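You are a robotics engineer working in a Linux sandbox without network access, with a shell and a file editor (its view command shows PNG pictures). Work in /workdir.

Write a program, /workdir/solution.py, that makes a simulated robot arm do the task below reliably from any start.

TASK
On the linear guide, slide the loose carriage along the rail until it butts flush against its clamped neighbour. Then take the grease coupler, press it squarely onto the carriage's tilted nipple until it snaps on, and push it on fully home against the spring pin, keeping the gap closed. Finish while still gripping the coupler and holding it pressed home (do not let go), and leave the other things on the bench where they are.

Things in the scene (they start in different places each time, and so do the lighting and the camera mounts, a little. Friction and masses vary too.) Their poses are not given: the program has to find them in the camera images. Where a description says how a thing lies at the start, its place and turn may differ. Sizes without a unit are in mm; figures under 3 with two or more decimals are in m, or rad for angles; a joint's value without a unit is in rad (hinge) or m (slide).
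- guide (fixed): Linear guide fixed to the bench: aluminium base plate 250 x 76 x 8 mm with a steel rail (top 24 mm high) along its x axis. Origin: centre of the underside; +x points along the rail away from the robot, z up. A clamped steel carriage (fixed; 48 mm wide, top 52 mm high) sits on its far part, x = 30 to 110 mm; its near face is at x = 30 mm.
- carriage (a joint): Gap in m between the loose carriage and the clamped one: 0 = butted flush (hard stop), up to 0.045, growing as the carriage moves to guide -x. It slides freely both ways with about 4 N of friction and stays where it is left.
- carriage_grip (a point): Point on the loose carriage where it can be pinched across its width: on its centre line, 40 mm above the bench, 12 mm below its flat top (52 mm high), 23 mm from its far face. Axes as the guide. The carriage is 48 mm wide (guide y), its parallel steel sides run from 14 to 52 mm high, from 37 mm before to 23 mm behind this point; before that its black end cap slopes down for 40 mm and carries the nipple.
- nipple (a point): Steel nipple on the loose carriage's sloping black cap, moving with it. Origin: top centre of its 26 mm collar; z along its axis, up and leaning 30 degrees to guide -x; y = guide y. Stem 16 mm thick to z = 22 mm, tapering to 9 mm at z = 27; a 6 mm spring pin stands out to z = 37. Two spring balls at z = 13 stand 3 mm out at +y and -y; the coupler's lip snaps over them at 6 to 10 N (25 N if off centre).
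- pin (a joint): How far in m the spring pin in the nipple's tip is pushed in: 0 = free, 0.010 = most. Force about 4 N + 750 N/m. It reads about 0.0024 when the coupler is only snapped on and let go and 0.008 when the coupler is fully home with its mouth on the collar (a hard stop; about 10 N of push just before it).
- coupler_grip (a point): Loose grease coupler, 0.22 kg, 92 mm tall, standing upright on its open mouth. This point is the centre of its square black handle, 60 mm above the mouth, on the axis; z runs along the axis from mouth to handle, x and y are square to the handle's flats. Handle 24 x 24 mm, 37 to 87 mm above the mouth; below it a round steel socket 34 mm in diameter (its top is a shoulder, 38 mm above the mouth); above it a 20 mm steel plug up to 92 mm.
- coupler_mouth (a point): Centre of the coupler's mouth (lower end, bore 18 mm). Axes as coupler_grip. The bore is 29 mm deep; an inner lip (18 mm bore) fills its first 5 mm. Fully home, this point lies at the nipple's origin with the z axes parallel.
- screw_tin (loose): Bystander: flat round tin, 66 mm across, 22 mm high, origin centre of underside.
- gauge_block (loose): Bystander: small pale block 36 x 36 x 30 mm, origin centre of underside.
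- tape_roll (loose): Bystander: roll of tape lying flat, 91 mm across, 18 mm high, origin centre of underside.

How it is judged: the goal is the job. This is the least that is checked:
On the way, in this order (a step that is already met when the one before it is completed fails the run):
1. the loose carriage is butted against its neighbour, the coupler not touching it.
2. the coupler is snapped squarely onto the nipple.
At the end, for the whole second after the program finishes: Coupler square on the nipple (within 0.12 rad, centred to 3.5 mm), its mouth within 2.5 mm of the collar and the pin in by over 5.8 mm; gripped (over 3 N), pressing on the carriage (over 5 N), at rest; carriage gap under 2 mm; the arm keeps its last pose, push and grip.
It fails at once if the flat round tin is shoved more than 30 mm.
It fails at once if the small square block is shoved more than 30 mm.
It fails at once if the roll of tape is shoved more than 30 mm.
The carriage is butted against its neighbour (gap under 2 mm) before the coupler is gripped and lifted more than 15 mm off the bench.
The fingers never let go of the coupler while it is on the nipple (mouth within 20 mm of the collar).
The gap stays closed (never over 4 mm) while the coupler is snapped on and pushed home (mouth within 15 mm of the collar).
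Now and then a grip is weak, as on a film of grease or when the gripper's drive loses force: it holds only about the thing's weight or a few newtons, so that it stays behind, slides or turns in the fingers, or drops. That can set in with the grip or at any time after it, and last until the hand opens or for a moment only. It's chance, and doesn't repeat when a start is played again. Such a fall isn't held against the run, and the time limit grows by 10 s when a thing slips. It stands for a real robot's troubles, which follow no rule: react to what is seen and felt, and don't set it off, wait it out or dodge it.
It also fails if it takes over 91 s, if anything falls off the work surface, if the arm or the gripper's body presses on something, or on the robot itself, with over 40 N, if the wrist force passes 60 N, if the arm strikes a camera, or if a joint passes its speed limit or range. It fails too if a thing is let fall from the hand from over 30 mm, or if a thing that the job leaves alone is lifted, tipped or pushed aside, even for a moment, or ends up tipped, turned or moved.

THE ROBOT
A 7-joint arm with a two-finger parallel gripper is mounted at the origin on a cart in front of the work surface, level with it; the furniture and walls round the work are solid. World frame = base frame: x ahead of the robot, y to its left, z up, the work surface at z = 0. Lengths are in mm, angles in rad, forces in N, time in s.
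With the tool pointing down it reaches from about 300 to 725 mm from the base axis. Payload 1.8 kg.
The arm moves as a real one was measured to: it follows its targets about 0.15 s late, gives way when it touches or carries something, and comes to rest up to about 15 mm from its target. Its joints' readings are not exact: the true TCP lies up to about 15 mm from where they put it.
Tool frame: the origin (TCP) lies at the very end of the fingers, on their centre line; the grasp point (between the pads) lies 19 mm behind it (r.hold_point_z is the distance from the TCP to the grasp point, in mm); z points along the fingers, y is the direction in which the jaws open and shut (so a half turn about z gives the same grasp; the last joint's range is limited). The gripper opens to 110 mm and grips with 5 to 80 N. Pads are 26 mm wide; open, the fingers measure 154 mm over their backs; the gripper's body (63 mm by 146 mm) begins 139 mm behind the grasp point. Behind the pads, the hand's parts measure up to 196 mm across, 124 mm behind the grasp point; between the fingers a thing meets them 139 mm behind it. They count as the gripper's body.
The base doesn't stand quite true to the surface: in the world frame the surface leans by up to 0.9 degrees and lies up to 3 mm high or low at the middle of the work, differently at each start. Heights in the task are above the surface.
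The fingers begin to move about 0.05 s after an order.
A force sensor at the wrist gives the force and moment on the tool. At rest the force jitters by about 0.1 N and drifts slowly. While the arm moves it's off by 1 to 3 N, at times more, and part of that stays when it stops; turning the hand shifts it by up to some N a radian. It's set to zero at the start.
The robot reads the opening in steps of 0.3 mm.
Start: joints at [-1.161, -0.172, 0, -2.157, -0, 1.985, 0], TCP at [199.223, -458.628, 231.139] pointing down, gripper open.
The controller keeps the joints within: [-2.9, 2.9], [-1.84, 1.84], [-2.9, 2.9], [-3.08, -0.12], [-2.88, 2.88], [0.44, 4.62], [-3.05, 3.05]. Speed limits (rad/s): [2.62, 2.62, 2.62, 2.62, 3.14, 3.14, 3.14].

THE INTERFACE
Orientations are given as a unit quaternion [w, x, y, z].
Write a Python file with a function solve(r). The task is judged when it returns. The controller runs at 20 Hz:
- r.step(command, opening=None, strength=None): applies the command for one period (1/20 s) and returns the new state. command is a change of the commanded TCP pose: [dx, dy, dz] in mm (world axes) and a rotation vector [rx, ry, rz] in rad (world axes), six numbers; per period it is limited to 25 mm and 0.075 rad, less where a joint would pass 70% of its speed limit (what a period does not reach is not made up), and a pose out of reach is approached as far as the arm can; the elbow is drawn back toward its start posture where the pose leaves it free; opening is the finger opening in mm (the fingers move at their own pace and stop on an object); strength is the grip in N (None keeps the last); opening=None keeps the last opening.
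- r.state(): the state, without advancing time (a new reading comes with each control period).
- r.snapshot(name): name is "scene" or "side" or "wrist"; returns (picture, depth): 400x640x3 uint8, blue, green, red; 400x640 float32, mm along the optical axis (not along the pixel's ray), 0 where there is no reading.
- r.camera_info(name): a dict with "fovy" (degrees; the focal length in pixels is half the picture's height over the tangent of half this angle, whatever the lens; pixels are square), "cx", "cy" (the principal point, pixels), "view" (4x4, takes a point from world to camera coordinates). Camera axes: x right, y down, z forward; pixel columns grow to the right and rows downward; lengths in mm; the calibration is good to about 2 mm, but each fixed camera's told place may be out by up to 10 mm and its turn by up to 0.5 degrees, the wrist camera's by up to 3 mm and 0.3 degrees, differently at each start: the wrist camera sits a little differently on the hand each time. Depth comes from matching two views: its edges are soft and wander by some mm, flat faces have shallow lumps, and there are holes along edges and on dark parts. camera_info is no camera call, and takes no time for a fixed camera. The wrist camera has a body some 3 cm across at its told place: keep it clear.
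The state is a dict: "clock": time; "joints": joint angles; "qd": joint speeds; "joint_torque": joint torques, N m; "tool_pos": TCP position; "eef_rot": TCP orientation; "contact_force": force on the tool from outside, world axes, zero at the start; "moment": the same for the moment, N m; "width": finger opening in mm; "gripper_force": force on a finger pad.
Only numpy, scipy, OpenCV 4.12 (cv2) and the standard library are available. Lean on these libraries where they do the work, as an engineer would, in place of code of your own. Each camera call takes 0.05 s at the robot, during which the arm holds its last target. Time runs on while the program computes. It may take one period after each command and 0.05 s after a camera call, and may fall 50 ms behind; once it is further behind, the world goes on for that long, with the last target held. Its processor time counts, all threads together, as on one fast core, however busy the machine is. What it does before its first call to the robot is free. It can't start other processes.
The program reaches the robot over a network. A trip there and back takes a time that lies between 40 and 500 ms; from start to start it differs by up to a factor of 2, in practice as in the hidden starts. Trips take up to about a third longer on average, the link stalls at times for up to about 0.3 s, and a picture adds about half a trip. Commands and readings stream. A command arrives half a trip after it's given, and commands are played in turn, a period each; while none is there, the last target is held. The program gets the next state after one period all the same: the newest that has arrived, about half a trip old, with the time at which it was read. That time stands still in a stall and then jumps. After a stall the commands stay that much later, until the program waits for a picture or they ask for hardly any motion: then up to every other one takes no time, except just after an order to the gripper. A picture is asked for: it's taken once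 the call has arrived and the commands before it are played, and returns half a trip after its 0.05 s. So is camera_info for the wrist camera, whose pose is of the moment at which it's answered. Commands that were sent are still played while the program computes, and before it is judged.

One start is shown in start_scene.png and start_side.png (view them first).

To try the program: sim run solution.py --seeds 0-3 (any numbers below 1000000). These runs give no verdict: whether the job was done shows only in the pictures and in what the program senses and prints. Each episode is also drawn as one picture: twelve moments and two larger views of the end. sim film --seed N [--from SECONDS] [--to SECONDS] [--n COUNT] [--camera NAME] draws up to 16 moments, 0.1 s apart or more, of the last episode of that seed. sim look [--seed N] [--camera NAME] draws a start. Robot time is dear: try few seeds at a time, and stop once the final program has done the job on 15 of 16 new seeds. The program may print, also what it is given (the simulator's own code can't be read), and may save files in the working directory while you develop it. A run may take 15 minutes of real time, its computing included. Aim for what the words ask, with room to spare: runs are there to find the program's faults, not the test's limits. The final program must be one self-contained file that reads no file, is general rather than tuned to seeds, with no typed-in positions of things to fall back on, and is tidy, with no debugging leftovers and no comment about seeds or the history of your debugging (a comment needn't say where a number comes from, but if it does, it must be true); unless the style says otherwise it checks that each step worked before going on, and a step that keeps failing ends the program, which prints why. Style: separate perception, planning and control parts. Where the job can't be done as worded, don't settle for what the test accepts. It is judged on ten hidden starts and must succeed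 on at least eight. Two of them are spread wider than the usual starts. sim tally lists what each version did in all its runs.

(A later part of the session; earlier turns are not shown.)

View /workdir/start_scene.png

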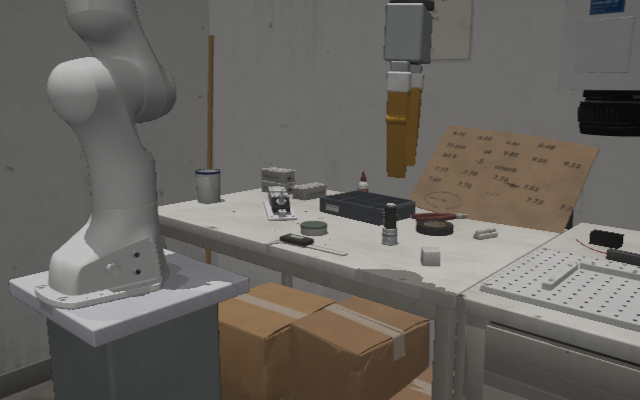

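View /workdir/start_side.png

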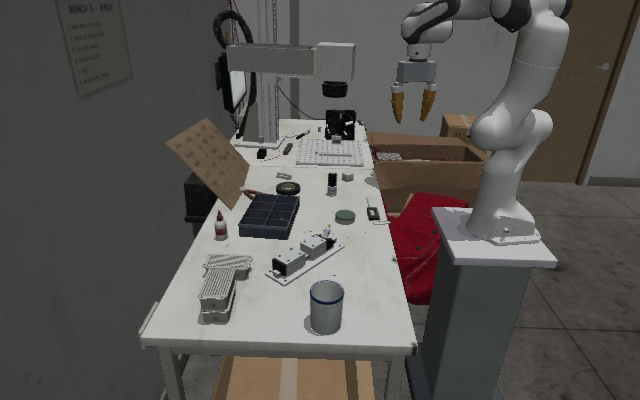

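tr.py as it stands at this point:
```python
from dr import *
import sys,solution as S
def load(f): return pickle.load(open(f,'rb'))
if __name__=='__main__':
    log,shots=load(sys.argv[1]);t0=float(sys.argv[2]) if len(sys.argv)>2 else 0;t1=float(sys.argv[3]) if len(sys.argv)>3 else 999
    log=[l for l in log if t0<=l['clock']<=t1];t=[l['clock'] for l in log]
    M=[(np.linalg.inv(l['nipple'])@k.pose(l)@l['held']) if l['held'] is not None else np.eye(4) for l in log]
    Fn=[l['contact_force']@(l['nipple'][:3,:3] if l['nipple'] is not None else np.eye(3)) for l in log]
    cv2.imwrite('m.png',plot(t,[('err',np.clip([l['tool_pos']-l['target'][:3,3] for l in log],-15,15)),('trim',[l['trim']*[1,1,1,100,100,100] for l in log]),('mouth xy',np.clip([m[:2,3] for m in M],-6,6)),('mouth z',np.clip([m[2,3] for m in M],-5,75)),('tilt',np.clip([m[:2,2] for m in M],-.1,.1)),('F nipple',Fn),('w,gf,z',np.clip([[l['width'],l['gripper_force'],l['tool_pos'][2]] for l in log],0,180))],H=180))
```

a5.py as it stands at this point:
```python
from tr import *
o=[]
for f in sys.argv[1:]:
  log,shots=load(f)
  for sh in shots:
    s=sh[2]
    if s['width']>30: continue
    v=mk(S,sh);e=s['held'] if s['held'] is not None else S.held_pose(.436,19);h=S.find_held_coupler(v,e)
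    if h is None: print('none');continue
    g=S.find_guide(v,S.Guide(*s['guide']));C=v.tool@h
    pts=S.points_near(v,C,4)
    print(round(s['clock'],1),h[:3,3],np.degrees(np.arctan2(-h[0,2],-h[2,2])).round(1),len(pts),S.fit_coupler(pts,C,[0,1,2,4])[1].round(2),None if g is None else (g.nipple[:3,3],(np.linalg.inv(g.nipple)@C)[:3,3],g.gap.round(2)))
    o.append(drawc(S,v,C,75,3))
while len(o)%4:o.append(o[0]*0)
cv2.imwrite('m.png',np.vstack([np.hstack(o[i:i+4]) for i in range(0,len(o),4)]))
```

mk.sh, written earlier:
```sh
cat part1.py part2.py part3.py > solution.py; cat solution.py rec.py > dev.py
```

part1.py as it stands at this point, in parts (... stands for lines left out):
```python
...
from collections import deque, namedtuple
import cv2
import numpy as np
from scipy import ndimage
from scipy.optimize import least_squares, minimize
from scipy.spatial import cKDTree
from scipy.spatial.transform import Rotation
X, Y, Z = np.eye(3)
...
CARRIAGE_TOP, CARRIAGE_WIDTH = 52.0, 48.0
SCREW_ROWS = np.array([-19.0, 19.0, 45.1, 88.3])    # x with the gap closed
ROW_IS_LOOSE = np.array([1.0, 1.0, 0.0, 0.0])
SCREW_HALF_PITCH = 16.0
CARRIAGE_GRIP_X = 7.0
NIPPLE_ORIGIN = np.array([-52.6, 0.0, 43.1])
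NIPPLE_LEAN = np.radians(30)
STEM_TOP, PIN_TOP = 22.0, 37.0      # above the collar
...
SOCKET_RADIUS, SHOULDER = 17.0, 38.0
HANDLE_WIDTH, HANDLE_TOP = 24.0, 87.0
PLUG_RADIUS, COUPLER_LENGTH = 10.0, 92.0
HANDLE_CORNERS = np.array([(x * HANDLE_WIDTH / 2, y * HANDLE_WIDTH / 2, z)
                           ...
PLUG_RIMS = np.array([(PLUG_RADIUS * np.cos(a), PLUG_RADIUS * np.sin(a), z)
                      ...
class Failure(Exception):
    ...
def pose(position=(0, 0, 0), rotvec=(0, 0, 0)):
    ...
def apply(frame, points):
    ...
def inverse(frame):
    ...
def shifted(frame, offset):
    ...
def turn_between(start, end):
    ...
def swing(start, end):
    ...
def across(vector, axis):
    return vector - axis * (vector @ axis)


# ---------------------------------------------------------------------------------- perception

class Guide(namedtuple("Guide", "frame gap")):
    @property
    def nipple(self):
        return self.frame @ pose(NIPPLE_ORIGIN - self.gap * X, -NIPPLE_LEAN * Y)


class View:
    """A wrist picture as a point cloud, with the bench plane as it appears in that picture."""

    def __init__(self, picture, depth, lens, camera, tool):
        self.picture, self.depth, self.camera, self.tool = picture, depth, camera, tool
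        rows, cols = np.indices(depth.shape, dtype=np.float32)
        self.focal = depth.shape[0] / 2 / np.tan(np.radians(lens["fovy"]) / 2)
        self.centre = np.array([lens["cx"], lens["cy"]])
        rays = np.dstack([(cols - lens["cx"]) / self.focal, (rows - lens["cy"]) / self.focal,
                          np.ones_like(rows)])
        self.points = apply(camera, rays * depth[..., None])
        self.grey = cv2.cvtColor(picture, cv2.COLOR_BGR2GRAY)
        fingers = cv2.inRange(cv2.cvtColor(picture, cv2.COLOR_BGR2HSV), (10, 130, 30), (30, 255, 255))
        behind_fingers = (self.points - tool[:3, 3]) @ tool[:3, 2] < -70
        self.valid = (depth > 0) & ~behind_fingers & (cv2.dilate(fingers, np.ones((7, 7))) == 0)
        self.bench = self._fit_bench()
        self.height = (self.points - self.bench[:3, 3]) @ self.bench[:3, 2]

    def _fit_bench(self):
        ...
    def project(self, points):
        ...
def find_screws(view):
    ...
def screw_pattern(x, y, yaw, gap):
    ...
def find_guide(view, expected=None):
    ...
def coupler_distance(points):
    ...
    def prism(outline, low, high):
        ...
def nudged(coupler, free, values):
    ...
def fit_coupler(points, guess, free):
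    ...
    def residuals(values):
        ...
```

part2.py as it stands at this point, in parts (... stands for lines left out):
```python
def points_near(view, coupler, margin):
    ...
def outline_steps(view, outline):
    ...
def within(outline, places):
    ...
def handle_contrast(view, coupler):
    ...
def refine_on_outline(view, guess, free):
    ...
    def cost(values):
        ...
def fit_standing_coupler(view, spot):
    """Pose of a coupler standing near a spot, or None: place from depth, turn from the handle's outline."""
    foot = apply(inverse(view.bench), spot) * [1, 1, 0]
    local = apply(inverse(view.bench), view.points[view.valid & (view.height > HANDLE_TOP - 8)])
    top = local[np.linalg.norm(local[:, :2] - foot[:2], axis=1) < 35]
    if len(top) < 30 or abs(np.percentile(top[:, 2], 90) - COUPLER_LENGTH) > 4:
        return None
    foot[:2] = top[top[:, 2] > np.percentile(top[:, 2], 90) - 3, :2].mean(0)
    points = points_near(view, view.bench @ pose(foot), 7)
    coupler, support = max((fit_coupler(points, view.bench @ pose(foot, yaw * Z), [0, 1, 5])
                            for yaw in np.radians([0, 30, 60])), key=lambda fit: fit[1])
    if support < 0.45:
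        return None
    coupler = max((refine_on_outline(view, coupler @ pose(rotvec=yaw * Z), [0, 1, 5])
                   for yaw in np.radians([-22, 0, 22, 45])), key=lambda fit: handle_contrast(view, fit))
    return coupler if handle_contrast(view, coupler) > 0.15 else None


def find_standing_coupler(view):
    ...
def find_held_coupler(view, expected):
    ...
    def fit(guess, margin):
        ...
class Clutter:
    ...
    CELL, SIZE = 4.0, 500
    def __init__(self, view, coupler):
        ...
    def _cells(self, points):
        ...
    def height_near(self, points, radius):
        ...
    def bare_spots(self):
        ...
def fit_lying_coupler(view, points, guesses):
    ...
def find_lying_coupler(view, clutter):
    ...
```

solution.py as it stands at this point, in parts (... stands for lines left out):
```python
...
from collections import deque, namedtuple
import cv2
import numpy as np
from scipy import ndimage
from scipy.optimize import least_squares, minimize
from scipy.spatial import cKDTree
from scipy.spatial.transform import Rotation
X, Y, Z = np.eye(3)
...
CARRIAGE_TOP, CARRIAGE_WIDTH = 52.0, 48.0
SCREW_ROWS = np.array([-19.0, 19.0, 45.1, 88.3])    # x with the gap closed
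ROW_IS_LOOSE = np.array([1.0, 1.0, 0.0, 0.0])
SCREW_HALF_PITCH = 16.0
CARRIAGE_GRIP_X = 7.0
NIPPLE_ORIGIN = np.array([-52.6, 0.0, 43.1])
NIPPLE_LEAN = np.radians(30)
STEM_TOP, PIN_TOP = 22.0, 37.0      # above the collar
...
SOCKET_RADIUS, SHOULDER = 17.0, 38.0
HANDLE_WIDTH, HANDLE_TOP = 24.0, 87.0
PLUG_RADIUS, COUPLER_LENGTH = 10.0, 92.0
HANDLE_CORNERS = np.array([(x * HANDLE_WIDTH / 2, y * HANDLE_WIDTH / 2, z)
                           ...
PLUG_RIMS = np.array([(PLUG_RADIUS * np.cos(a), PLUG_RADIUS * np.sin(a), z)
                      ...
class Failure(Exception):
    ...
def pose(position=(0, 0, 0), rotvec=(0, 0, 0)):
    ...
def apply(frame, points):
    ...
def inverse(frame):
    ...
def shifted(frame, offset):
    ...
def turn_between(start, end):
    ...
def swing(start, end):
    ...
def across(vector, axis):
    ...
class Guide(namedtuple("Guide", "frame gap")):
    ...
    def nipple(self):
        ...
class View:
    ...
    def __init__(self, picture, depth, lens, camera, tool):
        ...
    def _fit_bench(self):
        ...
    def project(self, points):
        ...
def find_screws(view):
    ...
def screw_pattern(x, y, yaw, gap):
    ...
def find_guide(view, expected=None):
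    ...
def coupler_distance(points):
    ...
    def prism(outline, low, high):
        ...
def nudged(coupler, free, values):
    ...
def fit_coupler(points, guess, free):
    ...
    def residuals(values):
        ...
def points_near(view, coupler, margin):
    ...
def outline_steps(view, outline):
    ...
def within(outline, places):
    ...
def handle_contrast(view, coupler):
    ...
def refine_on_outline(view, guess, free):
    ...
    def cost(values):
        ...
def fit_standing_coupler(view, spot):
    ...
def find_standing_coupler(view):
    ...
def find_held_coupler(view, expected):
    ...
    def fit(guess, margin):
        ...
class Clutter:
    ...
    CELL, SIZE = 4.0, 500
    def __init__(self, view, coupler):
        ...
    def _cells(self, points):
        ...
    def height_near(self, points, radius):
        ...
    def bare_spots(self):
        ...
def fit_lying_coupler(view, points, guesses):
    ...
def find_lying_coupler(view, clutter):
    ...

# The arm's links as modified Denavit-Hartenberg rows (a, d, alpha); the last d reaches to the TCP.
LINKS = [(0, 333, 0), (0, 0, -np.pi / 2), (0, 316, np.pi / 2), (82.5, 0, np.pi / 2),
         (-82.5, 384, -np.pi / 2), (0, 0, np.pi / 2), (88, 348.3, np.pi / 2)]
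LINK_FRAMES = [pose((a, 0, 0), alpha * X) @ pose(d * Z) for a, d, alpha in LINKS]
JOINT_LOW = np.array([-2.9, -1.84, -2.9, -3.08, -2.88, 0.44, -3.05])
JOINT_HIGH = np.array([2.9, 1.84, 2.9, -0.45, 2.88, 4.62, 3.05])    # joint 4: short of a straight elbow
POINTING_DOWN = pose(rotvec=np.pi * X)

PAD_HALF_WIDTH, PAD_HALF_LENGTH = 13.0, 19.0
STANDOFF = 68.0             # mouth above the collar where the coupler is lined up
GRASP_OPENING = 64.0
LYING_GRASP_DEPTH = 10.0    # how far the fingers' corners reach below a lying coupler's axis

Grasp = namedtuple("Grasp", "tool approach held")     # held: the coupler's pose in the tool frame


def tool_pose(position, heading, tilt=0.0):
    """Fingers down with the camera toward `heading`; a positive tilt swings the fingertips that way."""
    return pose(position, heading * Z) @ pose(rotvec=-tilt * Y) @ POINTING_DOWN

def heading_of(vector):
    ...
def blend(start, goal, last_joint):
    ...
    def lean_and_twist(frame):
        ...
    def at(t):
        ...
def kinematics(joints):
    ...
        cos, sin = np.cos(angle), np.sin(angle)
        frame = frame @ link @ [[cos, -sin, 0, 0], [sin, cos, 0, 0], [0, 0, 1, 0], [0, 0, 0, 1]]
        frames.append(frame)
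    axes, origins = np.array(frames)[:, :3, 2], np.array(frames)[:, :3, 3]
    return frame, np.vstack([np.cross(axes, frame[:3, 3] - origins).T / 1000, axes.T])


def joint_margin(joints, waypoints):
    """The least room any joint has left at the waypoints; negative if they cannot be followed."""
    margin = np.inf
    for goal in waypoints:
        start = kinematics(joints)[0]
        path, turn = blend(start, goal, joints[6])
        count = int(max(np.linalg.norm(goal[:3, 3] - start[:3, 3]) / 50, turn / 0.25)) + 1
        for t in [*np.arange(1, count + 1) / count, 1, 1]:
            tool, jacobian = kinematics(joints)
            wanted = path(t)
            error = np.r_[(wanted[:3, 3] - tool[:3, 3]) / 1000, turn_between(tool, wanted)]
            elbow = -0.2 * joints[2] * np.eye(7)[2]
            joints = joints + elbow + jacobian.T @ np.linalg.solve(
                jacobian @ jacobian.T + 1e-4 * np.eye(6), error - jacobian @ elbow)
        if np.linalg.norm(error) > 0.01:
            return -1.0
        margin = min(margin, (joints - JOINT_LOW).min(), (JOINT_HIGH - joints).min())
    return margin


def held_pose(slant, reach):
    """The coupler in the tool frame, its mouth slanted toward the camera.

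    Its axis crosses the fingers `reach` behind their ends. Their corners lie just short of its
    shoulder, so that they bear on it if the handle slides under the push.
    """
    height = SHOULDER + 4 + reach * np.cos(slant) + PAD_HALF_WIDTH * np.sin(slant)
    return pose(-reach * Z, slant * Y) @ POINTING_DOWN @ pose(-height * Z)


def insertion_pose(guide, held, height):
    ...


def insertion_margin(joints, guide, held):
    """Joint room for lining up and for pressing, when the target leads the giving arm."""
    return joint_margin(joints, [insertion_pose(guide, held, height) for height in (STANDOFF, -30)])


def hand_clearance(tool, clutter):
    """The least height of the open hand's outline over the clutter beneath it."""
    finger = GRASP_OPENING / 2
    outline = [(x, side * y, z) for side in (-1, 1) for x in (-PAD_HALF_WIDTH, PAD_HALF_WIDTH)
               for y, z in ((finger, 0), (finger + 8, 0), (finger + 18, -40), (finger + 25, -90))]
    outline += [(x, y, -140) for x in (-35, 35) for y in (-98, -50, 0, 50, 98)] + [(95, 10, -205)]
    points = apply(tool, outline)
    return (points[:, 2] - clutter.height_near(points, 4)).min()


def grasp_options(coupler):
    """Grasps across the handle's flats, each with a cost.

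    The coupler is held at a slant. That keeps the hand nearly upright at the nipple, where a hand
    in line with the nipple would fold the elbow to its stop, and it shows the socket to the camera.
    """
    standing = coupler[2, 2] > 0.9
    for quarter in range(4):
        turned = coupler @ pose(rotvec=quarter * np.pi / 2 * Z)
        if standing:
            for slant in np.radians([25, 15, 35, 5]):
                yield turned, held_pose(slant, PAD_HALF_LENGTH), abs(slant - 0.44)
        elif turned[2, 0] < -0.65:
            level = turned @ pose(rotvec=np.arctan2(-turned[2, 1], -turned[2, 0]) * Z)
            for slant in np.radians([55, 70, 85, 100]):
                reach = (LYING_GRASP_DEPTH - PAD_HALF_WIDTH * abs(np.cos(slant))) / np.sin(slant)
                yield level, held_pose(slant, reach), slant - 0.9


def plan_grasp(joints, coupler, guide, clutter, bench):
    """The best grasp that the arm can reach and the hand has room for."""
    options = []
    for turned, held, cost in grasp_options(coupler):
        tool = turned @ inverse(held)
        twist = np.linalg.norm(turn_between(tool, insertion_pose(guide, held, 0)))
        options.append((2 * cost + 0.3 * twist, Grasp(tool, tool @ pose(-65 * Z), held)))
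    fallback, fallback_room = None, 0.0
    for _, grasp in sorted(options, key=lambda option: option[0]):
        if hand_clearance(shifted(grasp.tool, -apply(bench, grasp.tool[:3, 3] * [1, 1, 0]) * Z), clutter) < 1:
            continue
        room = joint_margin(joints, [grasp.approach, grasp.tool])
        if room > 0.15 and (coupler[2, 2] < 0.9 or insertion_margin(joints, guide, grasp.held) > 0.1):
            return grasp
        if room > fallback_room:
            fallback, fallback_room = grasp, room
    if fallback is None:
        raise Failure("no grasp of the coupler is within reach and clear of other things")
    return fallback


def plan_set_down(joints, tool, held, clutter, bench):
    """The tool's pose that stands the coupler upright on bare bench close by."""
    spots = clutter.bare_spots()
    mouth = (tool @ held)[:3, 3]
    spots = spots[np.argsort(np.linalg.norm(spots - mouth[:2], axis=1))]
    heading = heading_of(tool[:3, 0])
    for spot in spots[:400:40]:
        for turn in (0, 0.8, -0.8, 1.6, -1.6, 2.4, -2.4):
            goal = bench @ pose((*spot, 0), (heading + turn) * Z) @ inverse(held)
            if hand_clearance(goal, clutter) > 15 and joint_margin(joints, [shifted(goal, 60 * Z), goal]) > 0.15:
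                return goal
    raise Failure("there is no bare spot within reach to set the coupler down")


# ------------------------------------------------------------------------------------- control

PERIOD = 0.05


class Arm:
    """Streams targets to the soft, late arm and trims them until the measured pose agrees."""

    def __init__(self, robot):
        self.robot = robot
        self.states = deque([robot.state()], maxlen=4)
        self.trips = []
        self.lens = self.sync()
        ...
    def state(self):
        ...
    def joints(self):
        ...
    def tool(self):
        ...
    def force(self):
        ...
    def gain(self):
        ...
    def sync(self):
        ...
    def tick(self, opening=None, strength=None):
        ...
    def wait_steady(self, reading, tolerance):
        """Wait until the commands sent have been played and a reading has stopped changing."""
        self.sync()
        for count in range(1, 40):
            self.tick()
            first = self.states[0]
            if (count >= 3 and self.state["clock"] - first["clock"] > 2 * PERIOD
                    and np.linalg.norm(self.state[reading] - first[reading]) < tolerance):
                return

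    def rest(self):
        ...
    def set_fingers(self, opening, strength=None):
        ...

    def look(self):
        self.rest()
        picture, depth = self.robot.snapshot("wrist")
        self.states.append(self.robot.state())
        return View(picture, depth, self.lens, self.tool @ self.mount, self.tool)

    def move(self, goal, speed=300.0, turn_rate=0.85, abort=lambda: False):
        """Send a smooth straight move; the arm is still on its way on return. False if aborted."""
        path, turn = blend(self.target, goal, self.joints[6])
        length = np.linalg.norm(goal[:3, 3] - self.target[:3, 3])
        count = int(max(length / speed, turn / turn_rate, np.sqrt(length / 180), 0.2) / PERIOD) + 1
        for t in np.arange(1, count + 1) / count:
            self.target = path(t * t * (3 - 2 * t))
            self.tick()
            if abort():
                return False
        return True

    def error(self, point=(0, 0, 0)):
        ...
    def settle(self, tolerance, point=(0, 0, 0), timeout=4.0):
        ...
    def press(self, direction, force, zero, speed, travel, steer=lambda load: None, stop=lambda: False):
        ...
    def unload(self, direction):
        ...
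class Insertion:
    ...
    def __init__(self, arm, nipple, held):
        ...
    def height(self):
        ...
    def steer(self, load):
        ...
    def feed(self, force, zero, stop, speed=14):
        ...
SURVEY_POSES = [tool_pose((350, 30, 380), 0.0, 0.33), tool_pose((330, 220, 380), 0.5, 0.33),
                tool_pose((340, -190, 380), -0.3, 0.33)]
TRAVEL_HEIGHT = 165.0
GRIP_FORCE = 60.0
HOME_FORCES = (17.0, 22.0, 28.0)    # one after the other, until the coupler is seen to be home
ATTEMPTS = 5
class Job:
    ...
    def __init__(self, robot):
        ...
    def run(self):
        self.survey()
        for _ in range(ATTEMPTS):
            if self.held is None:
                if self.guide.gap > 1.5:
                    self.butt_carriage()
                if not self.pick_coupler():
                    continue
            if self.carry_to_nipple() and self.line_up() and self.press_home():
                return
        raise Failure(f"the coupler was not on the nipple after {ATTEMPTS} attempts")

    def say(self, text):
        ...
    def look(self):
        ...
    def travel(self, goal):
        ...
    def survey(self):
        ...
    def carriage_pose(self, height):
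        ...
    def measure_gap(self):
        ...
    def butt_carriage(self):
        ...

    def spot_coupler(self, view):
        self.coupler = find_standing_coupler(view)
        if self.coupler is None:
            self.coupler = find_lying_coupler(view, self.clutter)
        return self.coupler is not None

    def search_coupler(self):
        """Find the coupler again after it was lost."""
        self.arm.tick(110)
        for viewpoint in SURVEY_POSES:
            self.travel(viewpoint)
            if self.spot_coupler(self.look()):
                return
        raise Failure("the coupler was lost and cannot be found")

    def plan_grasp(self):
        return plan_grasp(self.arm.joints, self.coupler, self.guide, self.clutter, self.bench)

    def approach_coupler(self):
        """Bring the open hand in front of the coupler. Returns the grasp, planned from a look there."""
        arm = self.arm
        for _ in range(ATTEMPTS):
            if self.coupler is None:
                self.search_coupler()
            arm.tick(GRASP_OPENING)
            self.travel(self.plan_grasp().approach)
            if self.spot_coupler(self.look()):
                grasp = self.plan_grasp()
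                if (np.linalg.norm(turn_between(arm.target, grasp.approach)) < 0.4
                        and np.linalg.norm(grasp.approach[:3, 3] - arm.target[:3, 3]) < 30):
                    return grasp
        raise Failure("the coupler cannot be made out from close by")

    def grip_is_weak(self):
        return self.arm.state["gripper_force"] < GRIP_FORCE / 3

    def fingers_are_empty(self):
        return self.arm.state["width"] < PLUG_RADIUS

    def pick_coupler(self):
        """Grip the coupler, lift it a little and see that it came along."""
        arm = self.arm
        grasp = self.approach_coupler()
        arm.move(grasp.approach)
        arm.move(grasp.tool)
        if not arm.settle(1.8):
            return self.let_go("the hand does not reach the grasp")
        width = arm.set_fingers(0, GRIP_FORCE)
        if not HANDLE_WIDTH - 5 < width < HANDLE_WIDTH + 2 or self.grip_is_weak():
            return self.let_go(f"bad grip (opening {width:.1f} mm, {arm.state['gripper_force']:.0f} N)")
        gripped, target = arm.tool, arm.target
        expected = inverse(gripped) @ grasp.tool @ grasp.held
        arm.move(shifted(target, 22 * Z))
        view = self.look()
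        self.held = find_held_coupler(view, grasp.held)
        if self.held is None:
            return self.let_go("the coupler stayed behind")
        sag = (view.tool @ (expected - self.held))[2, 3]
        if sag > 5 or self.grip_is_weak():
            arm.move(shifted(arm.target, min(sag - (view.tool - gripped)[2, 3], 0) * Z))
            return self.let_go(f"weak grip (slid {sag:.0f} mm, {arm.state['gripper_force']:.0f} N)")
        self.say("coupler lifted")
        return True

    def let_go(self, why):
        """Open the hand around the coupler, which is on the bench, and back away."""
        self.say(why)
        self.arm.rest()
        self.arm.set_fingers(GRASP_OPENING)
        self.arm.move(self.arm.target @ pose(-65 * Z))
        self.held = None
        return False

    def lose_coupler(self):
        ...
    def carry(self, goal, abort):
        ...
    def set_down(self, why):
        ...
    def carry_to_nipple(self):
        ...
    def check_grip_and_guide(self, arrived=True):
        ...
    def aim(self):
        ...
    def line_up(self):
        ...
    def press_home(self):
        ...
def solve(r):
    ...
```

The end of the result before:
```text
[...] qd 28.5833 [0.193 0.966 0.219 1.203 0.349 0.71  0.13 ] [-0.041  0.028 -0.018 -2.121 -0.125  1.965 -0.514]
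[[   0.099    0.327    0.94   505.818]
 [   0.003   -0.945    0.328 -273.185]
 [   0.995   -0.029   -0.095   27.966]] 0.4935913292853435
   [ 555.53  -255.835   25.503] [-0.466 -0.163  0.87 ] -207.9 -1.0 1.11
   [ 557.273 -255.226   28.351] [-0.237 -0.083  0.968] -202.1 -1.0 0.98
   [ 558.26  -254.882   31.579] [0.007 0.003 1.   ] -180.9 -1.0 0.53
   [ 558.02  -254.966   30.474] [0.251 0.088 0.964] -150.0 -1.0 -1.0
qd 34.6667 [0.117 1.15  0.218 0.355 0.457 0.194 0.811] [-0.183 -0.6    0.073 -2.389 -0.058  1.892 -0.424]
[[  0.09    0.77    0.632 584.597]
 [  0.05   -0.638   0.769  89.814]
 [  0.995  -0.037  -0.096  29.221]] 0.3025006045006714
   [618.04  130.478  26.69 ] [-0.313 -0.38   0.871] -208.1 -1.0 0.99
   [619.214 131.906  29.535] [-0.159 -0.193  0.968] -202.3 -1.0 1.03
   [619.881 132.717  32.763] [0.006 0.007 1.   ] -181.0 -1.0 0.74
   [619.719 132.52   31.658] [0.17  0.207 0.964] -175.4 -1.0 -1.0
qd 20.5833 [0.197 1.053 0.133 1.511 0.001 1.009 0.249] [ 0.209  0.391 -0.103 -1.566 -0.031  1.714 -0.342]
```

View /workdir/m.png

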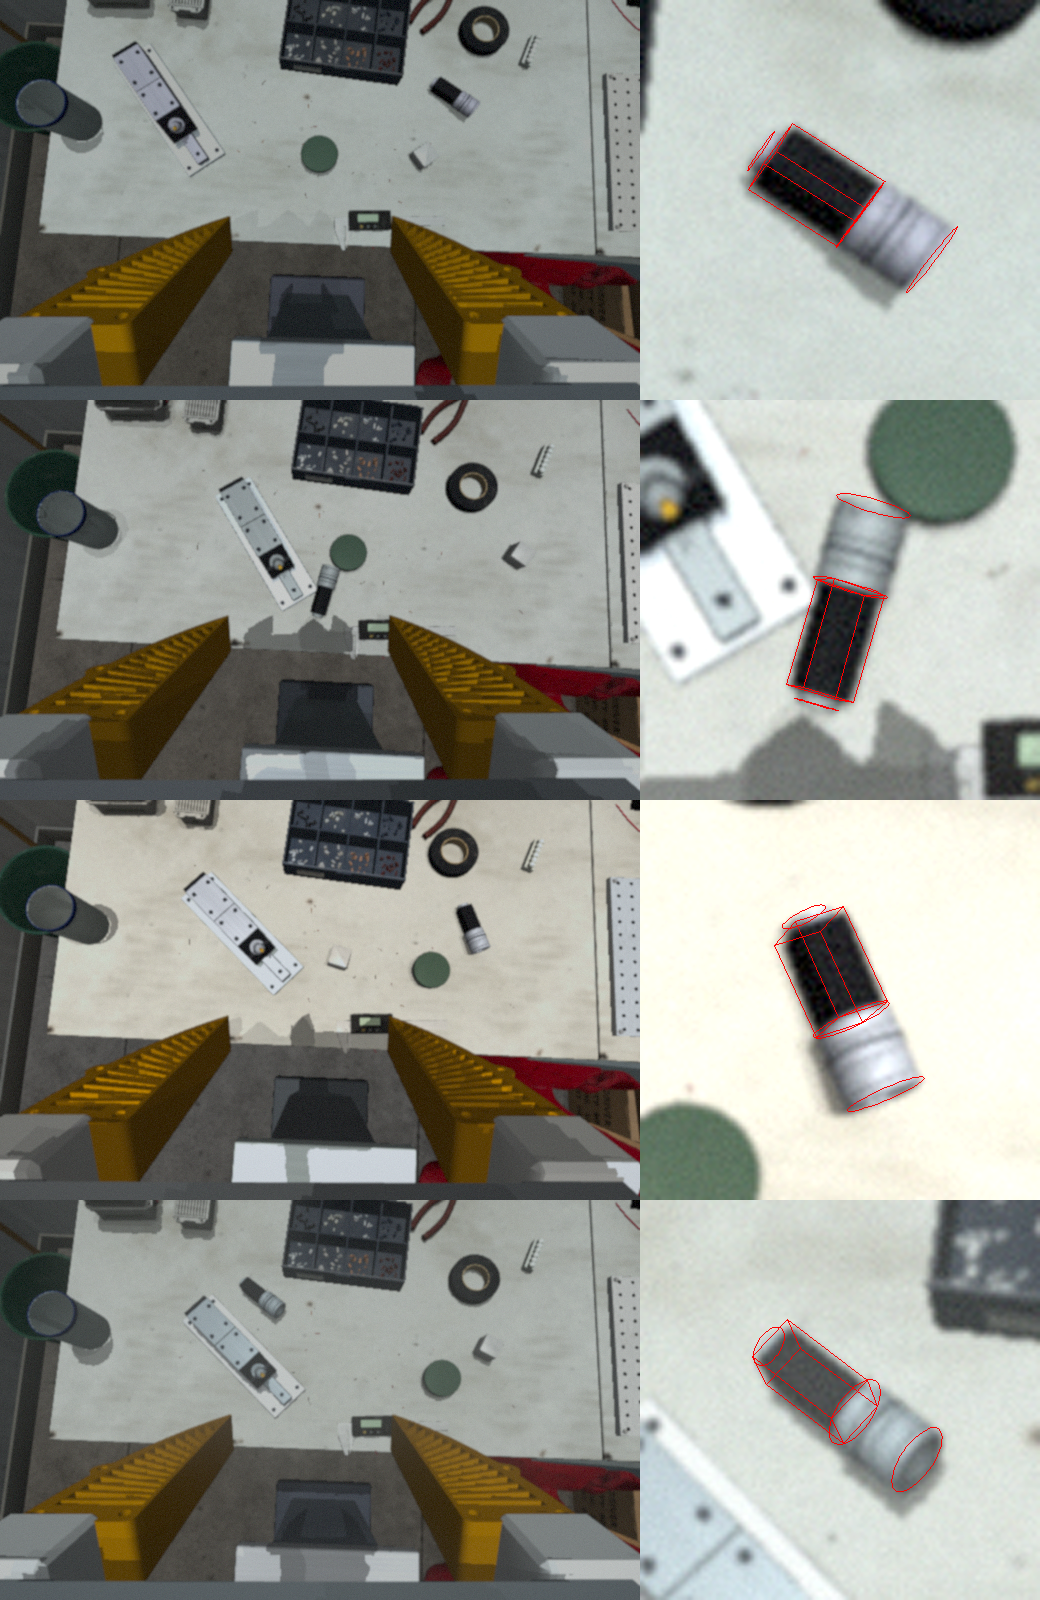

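```bash
cd /workdir; python3 -c "
from tr import *
log,_=load('data/r_224374180.pkl')
t=[l['clock'] for l in log]
cv2.imwrite('m.png',plot(t,[('qd',[l['qd'] for l in log]),('q',[l['joints'] for l in log]),('dt',np.r_[0,np.diff(t)]),('target',[l['target'][:3,3] for l in log]),('F',[l['contact_force'] for l in log])],H=230))
"; sim film --seed 9 --from 31 --to 38 --n 12
```

View /workdir/m.png

```text
picture: /workdir/pics/part_0_9.png
```

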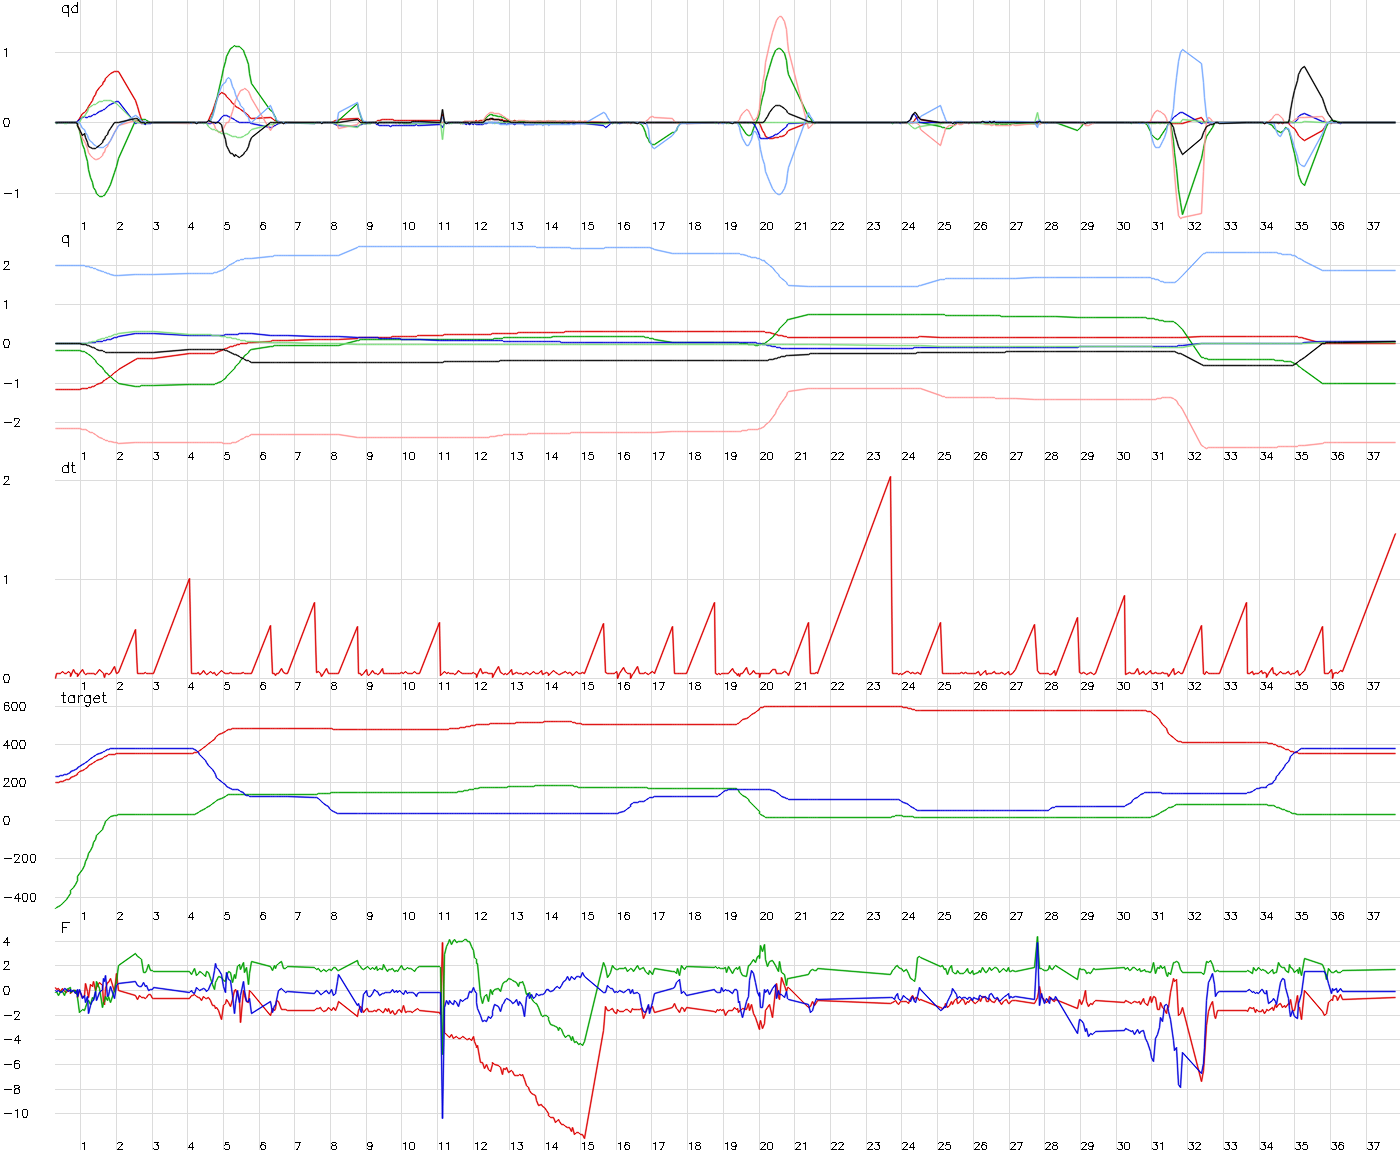

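```bash
cd /workdir; python3 - <<'E'
s=open('part3.py').read()
a=s.index("def joint_margin");b=s.index("def held_pose")
s=s[:a]+'''def joints_toward(joints, wanted, steps):
    """Inverse kinematics from nearby joints, with the elbow drawn back as the controller draws it."""
    for _ in range(steps):
        tool, jacobian = kinematics(joints)
        error = np.r_[(wanted[:3, 3] - tool[:3, 3]) / 1000, turn_between(tool, wanted)]
        elbow = -0.1 * joints[2] * np.eye(7)[2]
        joints = joints + elbow + jacobian.T @ np.linalg.solve(
            jacobian @ jacobian.T + 1e-4 * np.eye(6), error - jacobian @ elbow)
    return joints


def joint_path(joints, goal):
    """The joints at even steps along the straight path to a tool pose, both ends included."""
    start = kinematics(joints)[0]
    path, turn = blend(start, goal, joints[6])
    count = int(max(np.linalg.norm(goal[:3, 3] - start[:3, 3]) / 40, turn / 0.2)) + 1
    result = [joints]
    for t in np.arange(1, count + 1) / count:
        result.append(joints_toward(result[-1], path(t), 2))
    return np.array(result)


def joint_margin(joints, waypoints):
    """The least room any joint has left at the waypoints; negative if they cannot be followed."""
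    margin = np.inf
    for goal in waypoints:
        joints = joint_path(joints, goal)[-1]
        if np.linalg.norm((kinematics(joints)[0] - goal)[:3, 3]) > 5:
            return -1.0
        margin = min(margin, (joints - JOINT_LOW).min(), (JOINT_HIGH - joints).min())
    return margin


def plan_move(joints, start, goal, speed):
    """Tool poses, one a period, that ease along the straight path within the tool's and joints' speeds."""
    joints = joints_toward(joints, start, 3)
    path, turn = blend(start, goal, joints[6])
    steps = np.abs(np.diff(joint_path(joints, goal), axis=0))
    length = np.linalg.norm(goal[:3, 3] - start[:3, 3])
    duration = max(length / speed, turn / TURN_RATE, min(len(steps) * steps.max() / JOINT_RATE, 5),
                   np.sqrt(length / 180), 0.2)
    count = int(duration / PERIOD) + 1
    return (path(t * t * (3 - 2 * t)) for t in np.arange(1, count + 1) / count)


'''+s[b:]
s=s.replace("POINTING_DOWN = pose(rotvec=np.pi * X)\n","POINTING_DOWN = pose(rotvec=np.pi * X)\nPERIOD = 0.05\nTURN_RATE, JOINT_RATE = 0.85, 0.95      # means over a move; its peak is half as much again\n")
s=s.replace("\nPERIOD = 0.05\n\n\nclass Arm","\nclass Arm")
a=s.index("    def move(self");b=s.index("            self.tick()\n            if abort")
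s=s[:a]+'''    def move(self, goal, speed=300.0, abort=lambda: False):
        """Send a smooth straight move; the arm is still on its way on return. False if aborted."""
        for target in plan_move(self.joints, self.target, goal, speed):
            self.target = target
'''+s[b:]
a=s.index("        elif turned[2, 0] < -0.65");b=s.index("def plan_grasp")
s=s[:a]+'''        elif turned[2, 0] > 0.65:
            level = turned @ pose(rotvec=np.arctan2(turned[2, 1], turned[2, 0]) * Z)
            for slant in np.radians([55, 70, 85, 100]):
                for depth in (8, 4, 0):     # of the fingers' corners below the coupler's axis
                    reach = (depth - PAD_HALF_WIDTH * abs(np.cos(slant))) / np.sin(slant)
                    yield level, held_pose(slant, reach), abs(slant - 1.15) + (8 - depth) / 5


'''+s[b:]
s=s.replace("LYING_GRASP_DEPTH = 10.0    # how far the fingers' corners reach below a lying coupler's axis\n","")
s=s.replace("GRASP_OPENING = 64.0\n","STANDING_OPENING, LYING_OPENING = 64.0, 46.0\n")
s=s.replace('"tool approach held")     # held','"tool approach held opening")     # held')
s=s.replace("def hand_clearance(tool, clutter)","def hand_clearance(tool, opening, clutter, bench)").replace("finger = GRASP_OPENING / 2","finger = opening / 2")
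s=s.replace("    return (points[:, 2] - clutter.height_near(points, 4)).min()","    return (apply(inverse(bench), points)[:, 2] - clutter.height_near(points, 4)).min()")
s=s.replace("    standing = coupler[2, 2] > 0.9\n","").replace("        if standing:\n","        if is_standing(coupler):\n")
s=s.replace("def grasp_options(","def is_standing(coupler):\n    return coupler[2, 2] > 0.9\n\n\ndef grasp_options(")
s=s.replace("    options = []\n    for turned","    opening = STANDING_OPENING if is_standing(coupler) else LYING_OPENING\n    options = []\n    for turned").replace("pose(-65 * Z), held)))","pose(-65 * Z), held, opening)))")
s=s.replace("hand_clearance(shifted(grasp.tool, -apply(bench, grasp.tool[:3, 3] * [1, 1, 0]) * Z), clutter) < 1","hand_clearance(grasp.tool, opening, clutter, bench) < 2")
s=s.replace("(coupler[2, 2] < 0.9 or insertion_margin(joints, guide, grasp.held) > 0.1)","insertion_margin(joints, guide, grasp.held) > 0.1")
s=s.replace("if room > fallback_room:\n            fallback, fallback_room = grasp, room","if min(room, 0.15) > fallback_room:\n            fallback, fallback_room = grasp, room")
s=s.replace("            if hand_clearance(goal, clutter) > 15 and joint_margin(joints, [shifted(goal, 60 * Z), goal]) > 0.15:","            if (hand_clearance(goal, STANDING_OPENING, clutter, bench) > 15\n                    and joint_margin(joints, [shifted(goal, 60 * Z), goal]) > 0.15):")
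s=s.replace("""            arm.tick(GRASP_OPENING)
            self.travel(self.plan_grasp().approach)
""","""            grasp = self.plan_grasp()
            arm.tick(STANDING_OPENING)
            self.travel(grasp.approach)
""")
s=s.replace("        arm.move(grasp.approach)\n        arm.move(grasp.tool)","        arm.tick(grasp.opening)\n        arm.move(grasp.approach)\n        arm.move(grasp.tool)")
s=s.replace("self.arm.set_fingers(GRASP_OPENING)","self.arm.set_fingers(STANDING_OPENING if is_standing(self.coupler) else LYING_OPENING)")
open('part3.py','w').write(s)
E
sh mk.sh; grep -n GRASP_OPENING solution.py
python3 - <<'E'
from tr import *
import time
log,shots=load('data/r_224374180.pkl');v0=mk(S,shots[0]);cl=S.Clutter(v0,S.find_standing_coupler(v0))
v=mk(S,shots[3]);t=time.time();C=S.find_standing_coupler(v);print(C,time.time()-t);C=S.find_lying_coupler(v,cl);print(C,time.time()-t,S.handle_contrast(v,C))
P=cloud(v.depth,shots[3][1])
cv2.imwrite('m.png',np.hstack([v.picture,zimg(P,v.depth*v.valid),drawc(S,v,C,100,2)]))
lab,n=S.ndimage.label(v.valid&(v.height>79))
for i in range(1,n+1):
    p=v.points[lab==i]
    if len(p)>20: print(len(p),p.mean(0),np.ptp(p,axis=0),np.percentile(v.height[lab==i],90))
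E
```

View /workdir/m.png

```text
None 0.0022161006927490234
[[  0.319   0.948  -0.008 583.522]
 [ -0.947   0.319   0.037  16.686]
 [  0.038  -0.004   0.999   3.364]
 [  0.      0.      0.      1.   ]] 1.1159377098083496 0.39245709232411363
778 [588.227  20.74   91.315] [32.469 26.981 14.575] 92.11335445429903
1536 [637.269 -14.792 147.777] [86.407 49.37  98.067] 164.15356841895652
643 [605.263  50.206 142.806] [96.597 16.786 85.483] 158.88271984046887
```

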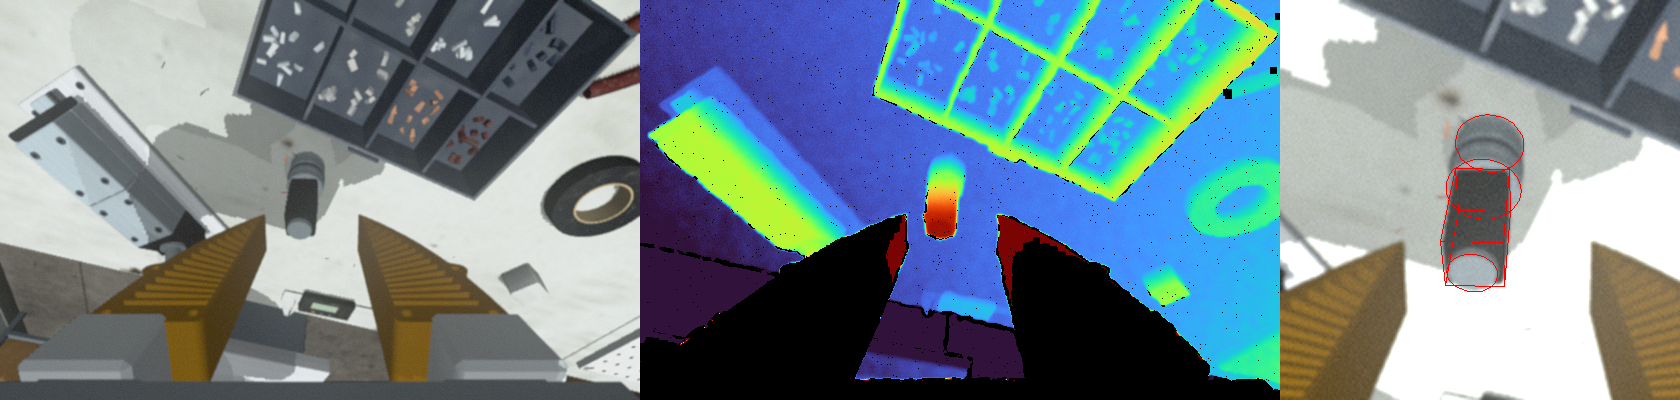

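```bash
cd /workdir; python3 - <<'E'
s=open('part1.py').read()
a=s.index("        fingers = cv2.inRange");b=s.index("        self.bench = self._fit_bench()")
s=s[:a]+'''        x, y, z = np.moveaxis(apply(inverse(tool), self.points), -1, 0)
        beside = np.abs(y) - opening / 2
        hand = (z < -70) | (z < 4) & (np.abs(x) < 19) & (beside > -2) & (beside < 14 - 0.4 * z)
        self.valid = (depth > 0) & (cv2.dilate((hand & (depth > 0)).astype(np.uint8), np.ones((7, 7))) == 0)
'''+s[b:]
s=s.replace("lens, camera, tool):","lens, camera, tool, opening):").replace('"""A wrist picture as a point cloud, with the bench plane as it appears in that picture."""','"""A wrist picture as a point cloud without the hand, and the bench plane as it appears in it."""')
open('part1.py','w').write(s)
s=open('part2.py').read()
s=s.replace("view.points[view.valid & (view.height > HANDLE_TOP - 8)])","view.points[view.valid & (np.abs(view.height - COUPLER_LENGTH) < 13)])")
open('part2.py','w').write(s)
s=open('part3.py').read()
s=s.replace("self.tool @ self.mount, self.tool)",'self.tool @ self.mount, self.tool, self.state["width"])')
s=s.replace("""        twist = np.linalg.norm(turn_between(tool, insertion_pose(guide, held, 0)))
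        options.append((2 * cost + 0.3 * twist, Grasp""","""        turning = sum(np.linalg.norm(turn_between(tool, other))
                      for other in (kinematics(joints)[0], insertion_pose(guide, held, 0)))
        options.append((2 * cost + 0.2 * turning, Grasp""")
a=s.index("    def search_coupler");b=s.index("    def grip_is_weak")
s=s[:a]+'''    def search_coupler(self):
        """Find the coupler again after it was lost."""
        self.arm.tick(110)
        for viewpoint in SURVEY_POSES:
            self.travel(viewpoint)
            view = self.look()
            if self.spot_coupler(view):
                self.guide = find_guide(view, self.guide) or self.guide
                return
        raise Failure("the coupler was lost and cannot be found")

    def approach_coupler(self):
        """Bring the open hand in front of the coupler. Returns the grasp, planned from a look there."""
        arm = self.arm
        grasp = None
        for _ in range(ATTEMPTS):
            if self.coupler is None:
                self.search_coupler()
            grasp = grasp or plan_grasp(arm.joints, self.coupler, self.guide, self.clutter, self.bench)
            arm.tick(STANDING_OPENING)
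            self.travel(grasp.approach)
            view, grasp = self.look(), None
            if self.spot_coupler(view):
                grasp = plan_grasp(arm.joints, self.coupler, self.guide, Clutter(view, self.coupler), self.bench)
                if (np.linalg.norm(turn_between(arm.target, grasp.approach)) < 0.4
                        and np.linalg.norm(grasp.approach[:3, 3] - arm.target[:3, 3]) < 30):
                    return grasp
        raise Failure("the coupler cannot be made out from close by")

'''+s[b:]
s=s.replace("""            if self.held is None:
                if self.guide.gap > 1.5:
""","""            if self.held is None:
                if self.coupler is None:
                    self.search_coupler()
                if self.guide.gap > 1.5:
""")
open('part3.py','w').write(s)
E
sed -i "s/k.pose(s))/k.pose(s),s['width'])/" dr.py; sh mk.sh; python3 a5.py data/r_223539032.pkl data/r_223568569.pkl
python3 - <<'E'
from tr import *
log,shots=load('data/r_224374180.pkl');v=mk(S,shots[3]);print(S.find_standing_coupler(v))
cv2.imwrite('m.png',np.vstack([np.hstack([zimg(mk(S,s).points,mk(S,s).valid) for s in p]) for p in [(shots[0],shots[1]),(shots[3],shots[4])]]))
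E
cat dev.py inj.py > dev2.py; sim run dev2.py --seeds 6-9 | tee out.txt
```

View /workdir/m.png

```text
27.9 [26.929  0.193 38.3  ] 25.2 3084 0.87 None
31.2 [26.995  0.272 38.189] 25.3 3055 0.89 (array([499.516, 150.399,  46.88 ]), array([-7.82 ,  1.532, 68.941]), np.float64(0.29))
36.7 [26.938  0.292 38.228] 25.3 3265 0.89 (array([498.819, 151.756,  46.735]), array([-0.077, -1.925, 47.92 ]), np.float64(0.24))
44.4 [26.813  0.456 38.113] 25.2 3409 0.87 (array([497.846, 153.18 ,  46.549]), array([-0.255, -0.369,  1.255]), np.float64(0.25))
28.6 [28.136  1.311 40.23 ] 25.1 3198 0.89 None
32.6 [27.843  1.396 40.306] 24.8 3028 0.87 (array([537.453, 145.89 ,  52.123]), array([-3.764, -0.502, 67.659]), np.float64(-0.23))
39.0 [27.903  1.536 40.285] 24.9 2994 0.87 (array([536.829, 146.727,  51.954]), array([-1.06 , -0.904, 46.349]), np.float64(-0.15))
47.2 [27.864  1.376 40.268] 24.9 3529 0.83 (array([535.954, 148.396,  51.259]), array([-0.168, -0.319, -0.319]), np.float64(-0.12))
[[  0.951  -0.31   -0.02  584.142]
 [  0.31    0.95    0.034  16.507]
 [  0.009  -0.039   0.999   3.533]
 [  0.      0.      0.      1.   ]]
seed 6: ran (54.52 s, 2.82 s of it while the program computed)
  peaks (forces smoothed over 0.04 s; joint_speed as a share of its limit): {'wrist_N': 12.68, 'joint_speed': 0.51}
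  printed:
      7.4 s  gap 39.6 mm
     17.7 s  gap -0.2 mm
     28.3 s  coupler lifted
    inject
     31.1 s  the coupler fell from the fingers
     47.1 s  coupler lifted
    stopped: the guide cannot be made out past the coupler
    data/r_225910330.pkl trip 0.3500000000000014
seed 7: ran (44.4 s, 1.76 s of it while the program computed)
  peaks (forces smoothed over 0.04 s; joint_speed as a share of its limit): {'wrist_N': 12.83, 'joint_speed': 0.44}
  printed:
      7.3 s  gap 22.1 mm
     17.2 s  gap -0.3 mm
     27.0 s  coupler lifted
    inject
     30.5 s  the coupler fell from the fingers
     42.9 s  coupler lifted
     42.9 s  this grip does not reach the nipple
    stopped: there is no bare spot within reach to set the coupler down
    data/r_225804817.pkl trip 0.35829999999999984
seed 8: ran (96.37 s, 2.14 s of it while the program computed)
  peaks (forces smoothed over 0.04 s; joint_speed as a share of its limit): {'wrist_N': 23.0, 'joint_speed': 0.48}
  printed:
      7.3 s  gap 37.1 mm
     18.5 s  gap 0.0 mm
     29.2 s  coupler lifted
    inject
     32.2 s  the coupler fell from the fingers
     49.6 s  coupler lifted
     55.9 s  weak grip (slid 11 mm, 60 N)
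     63.4 s  coupler set down
     76.8 s  coupler lifted
     94.7 s  mouth 0.6 mm above the collar, 0.8 mm off centre, tilt 0.005, push 25 N, grip 60 N, gap 0.1 mm
     94.7 s  the coupler is home
    data/r_226347212.pkl trip 0.4665999999999997
seed 9: ran (57.97 s, 3.12 s of it while the program computed)
  peaks (forces smoothed over 0.04 s; joint_speed as a share of its limit): {'wrist_N': 13.13, 'joint_speed': 0.53}
  printed:
      7.5 s  gap 33.1 mm
     18.6 s  gap 0.1 mm
     29.8 s  coupler lifted
    inject
     33.3 s  the coupler fell from the fingers
     51.2 s  coupler lifted
    stopped: the guide cannot be made out past the coupler
    data/r_225955470.pkl trip 0.48329999999999984
seed 6 drawn, picture: /workdir/pics/film_24_6.png
seed 7 drawn, picture: /workdir/pics/film_24_7.png
seed 8 drawn, picture: /workdir/pics/film_24_8.png
seed 9 drawn, picture: /workdir/pics/film_24_9.png
4 run
```

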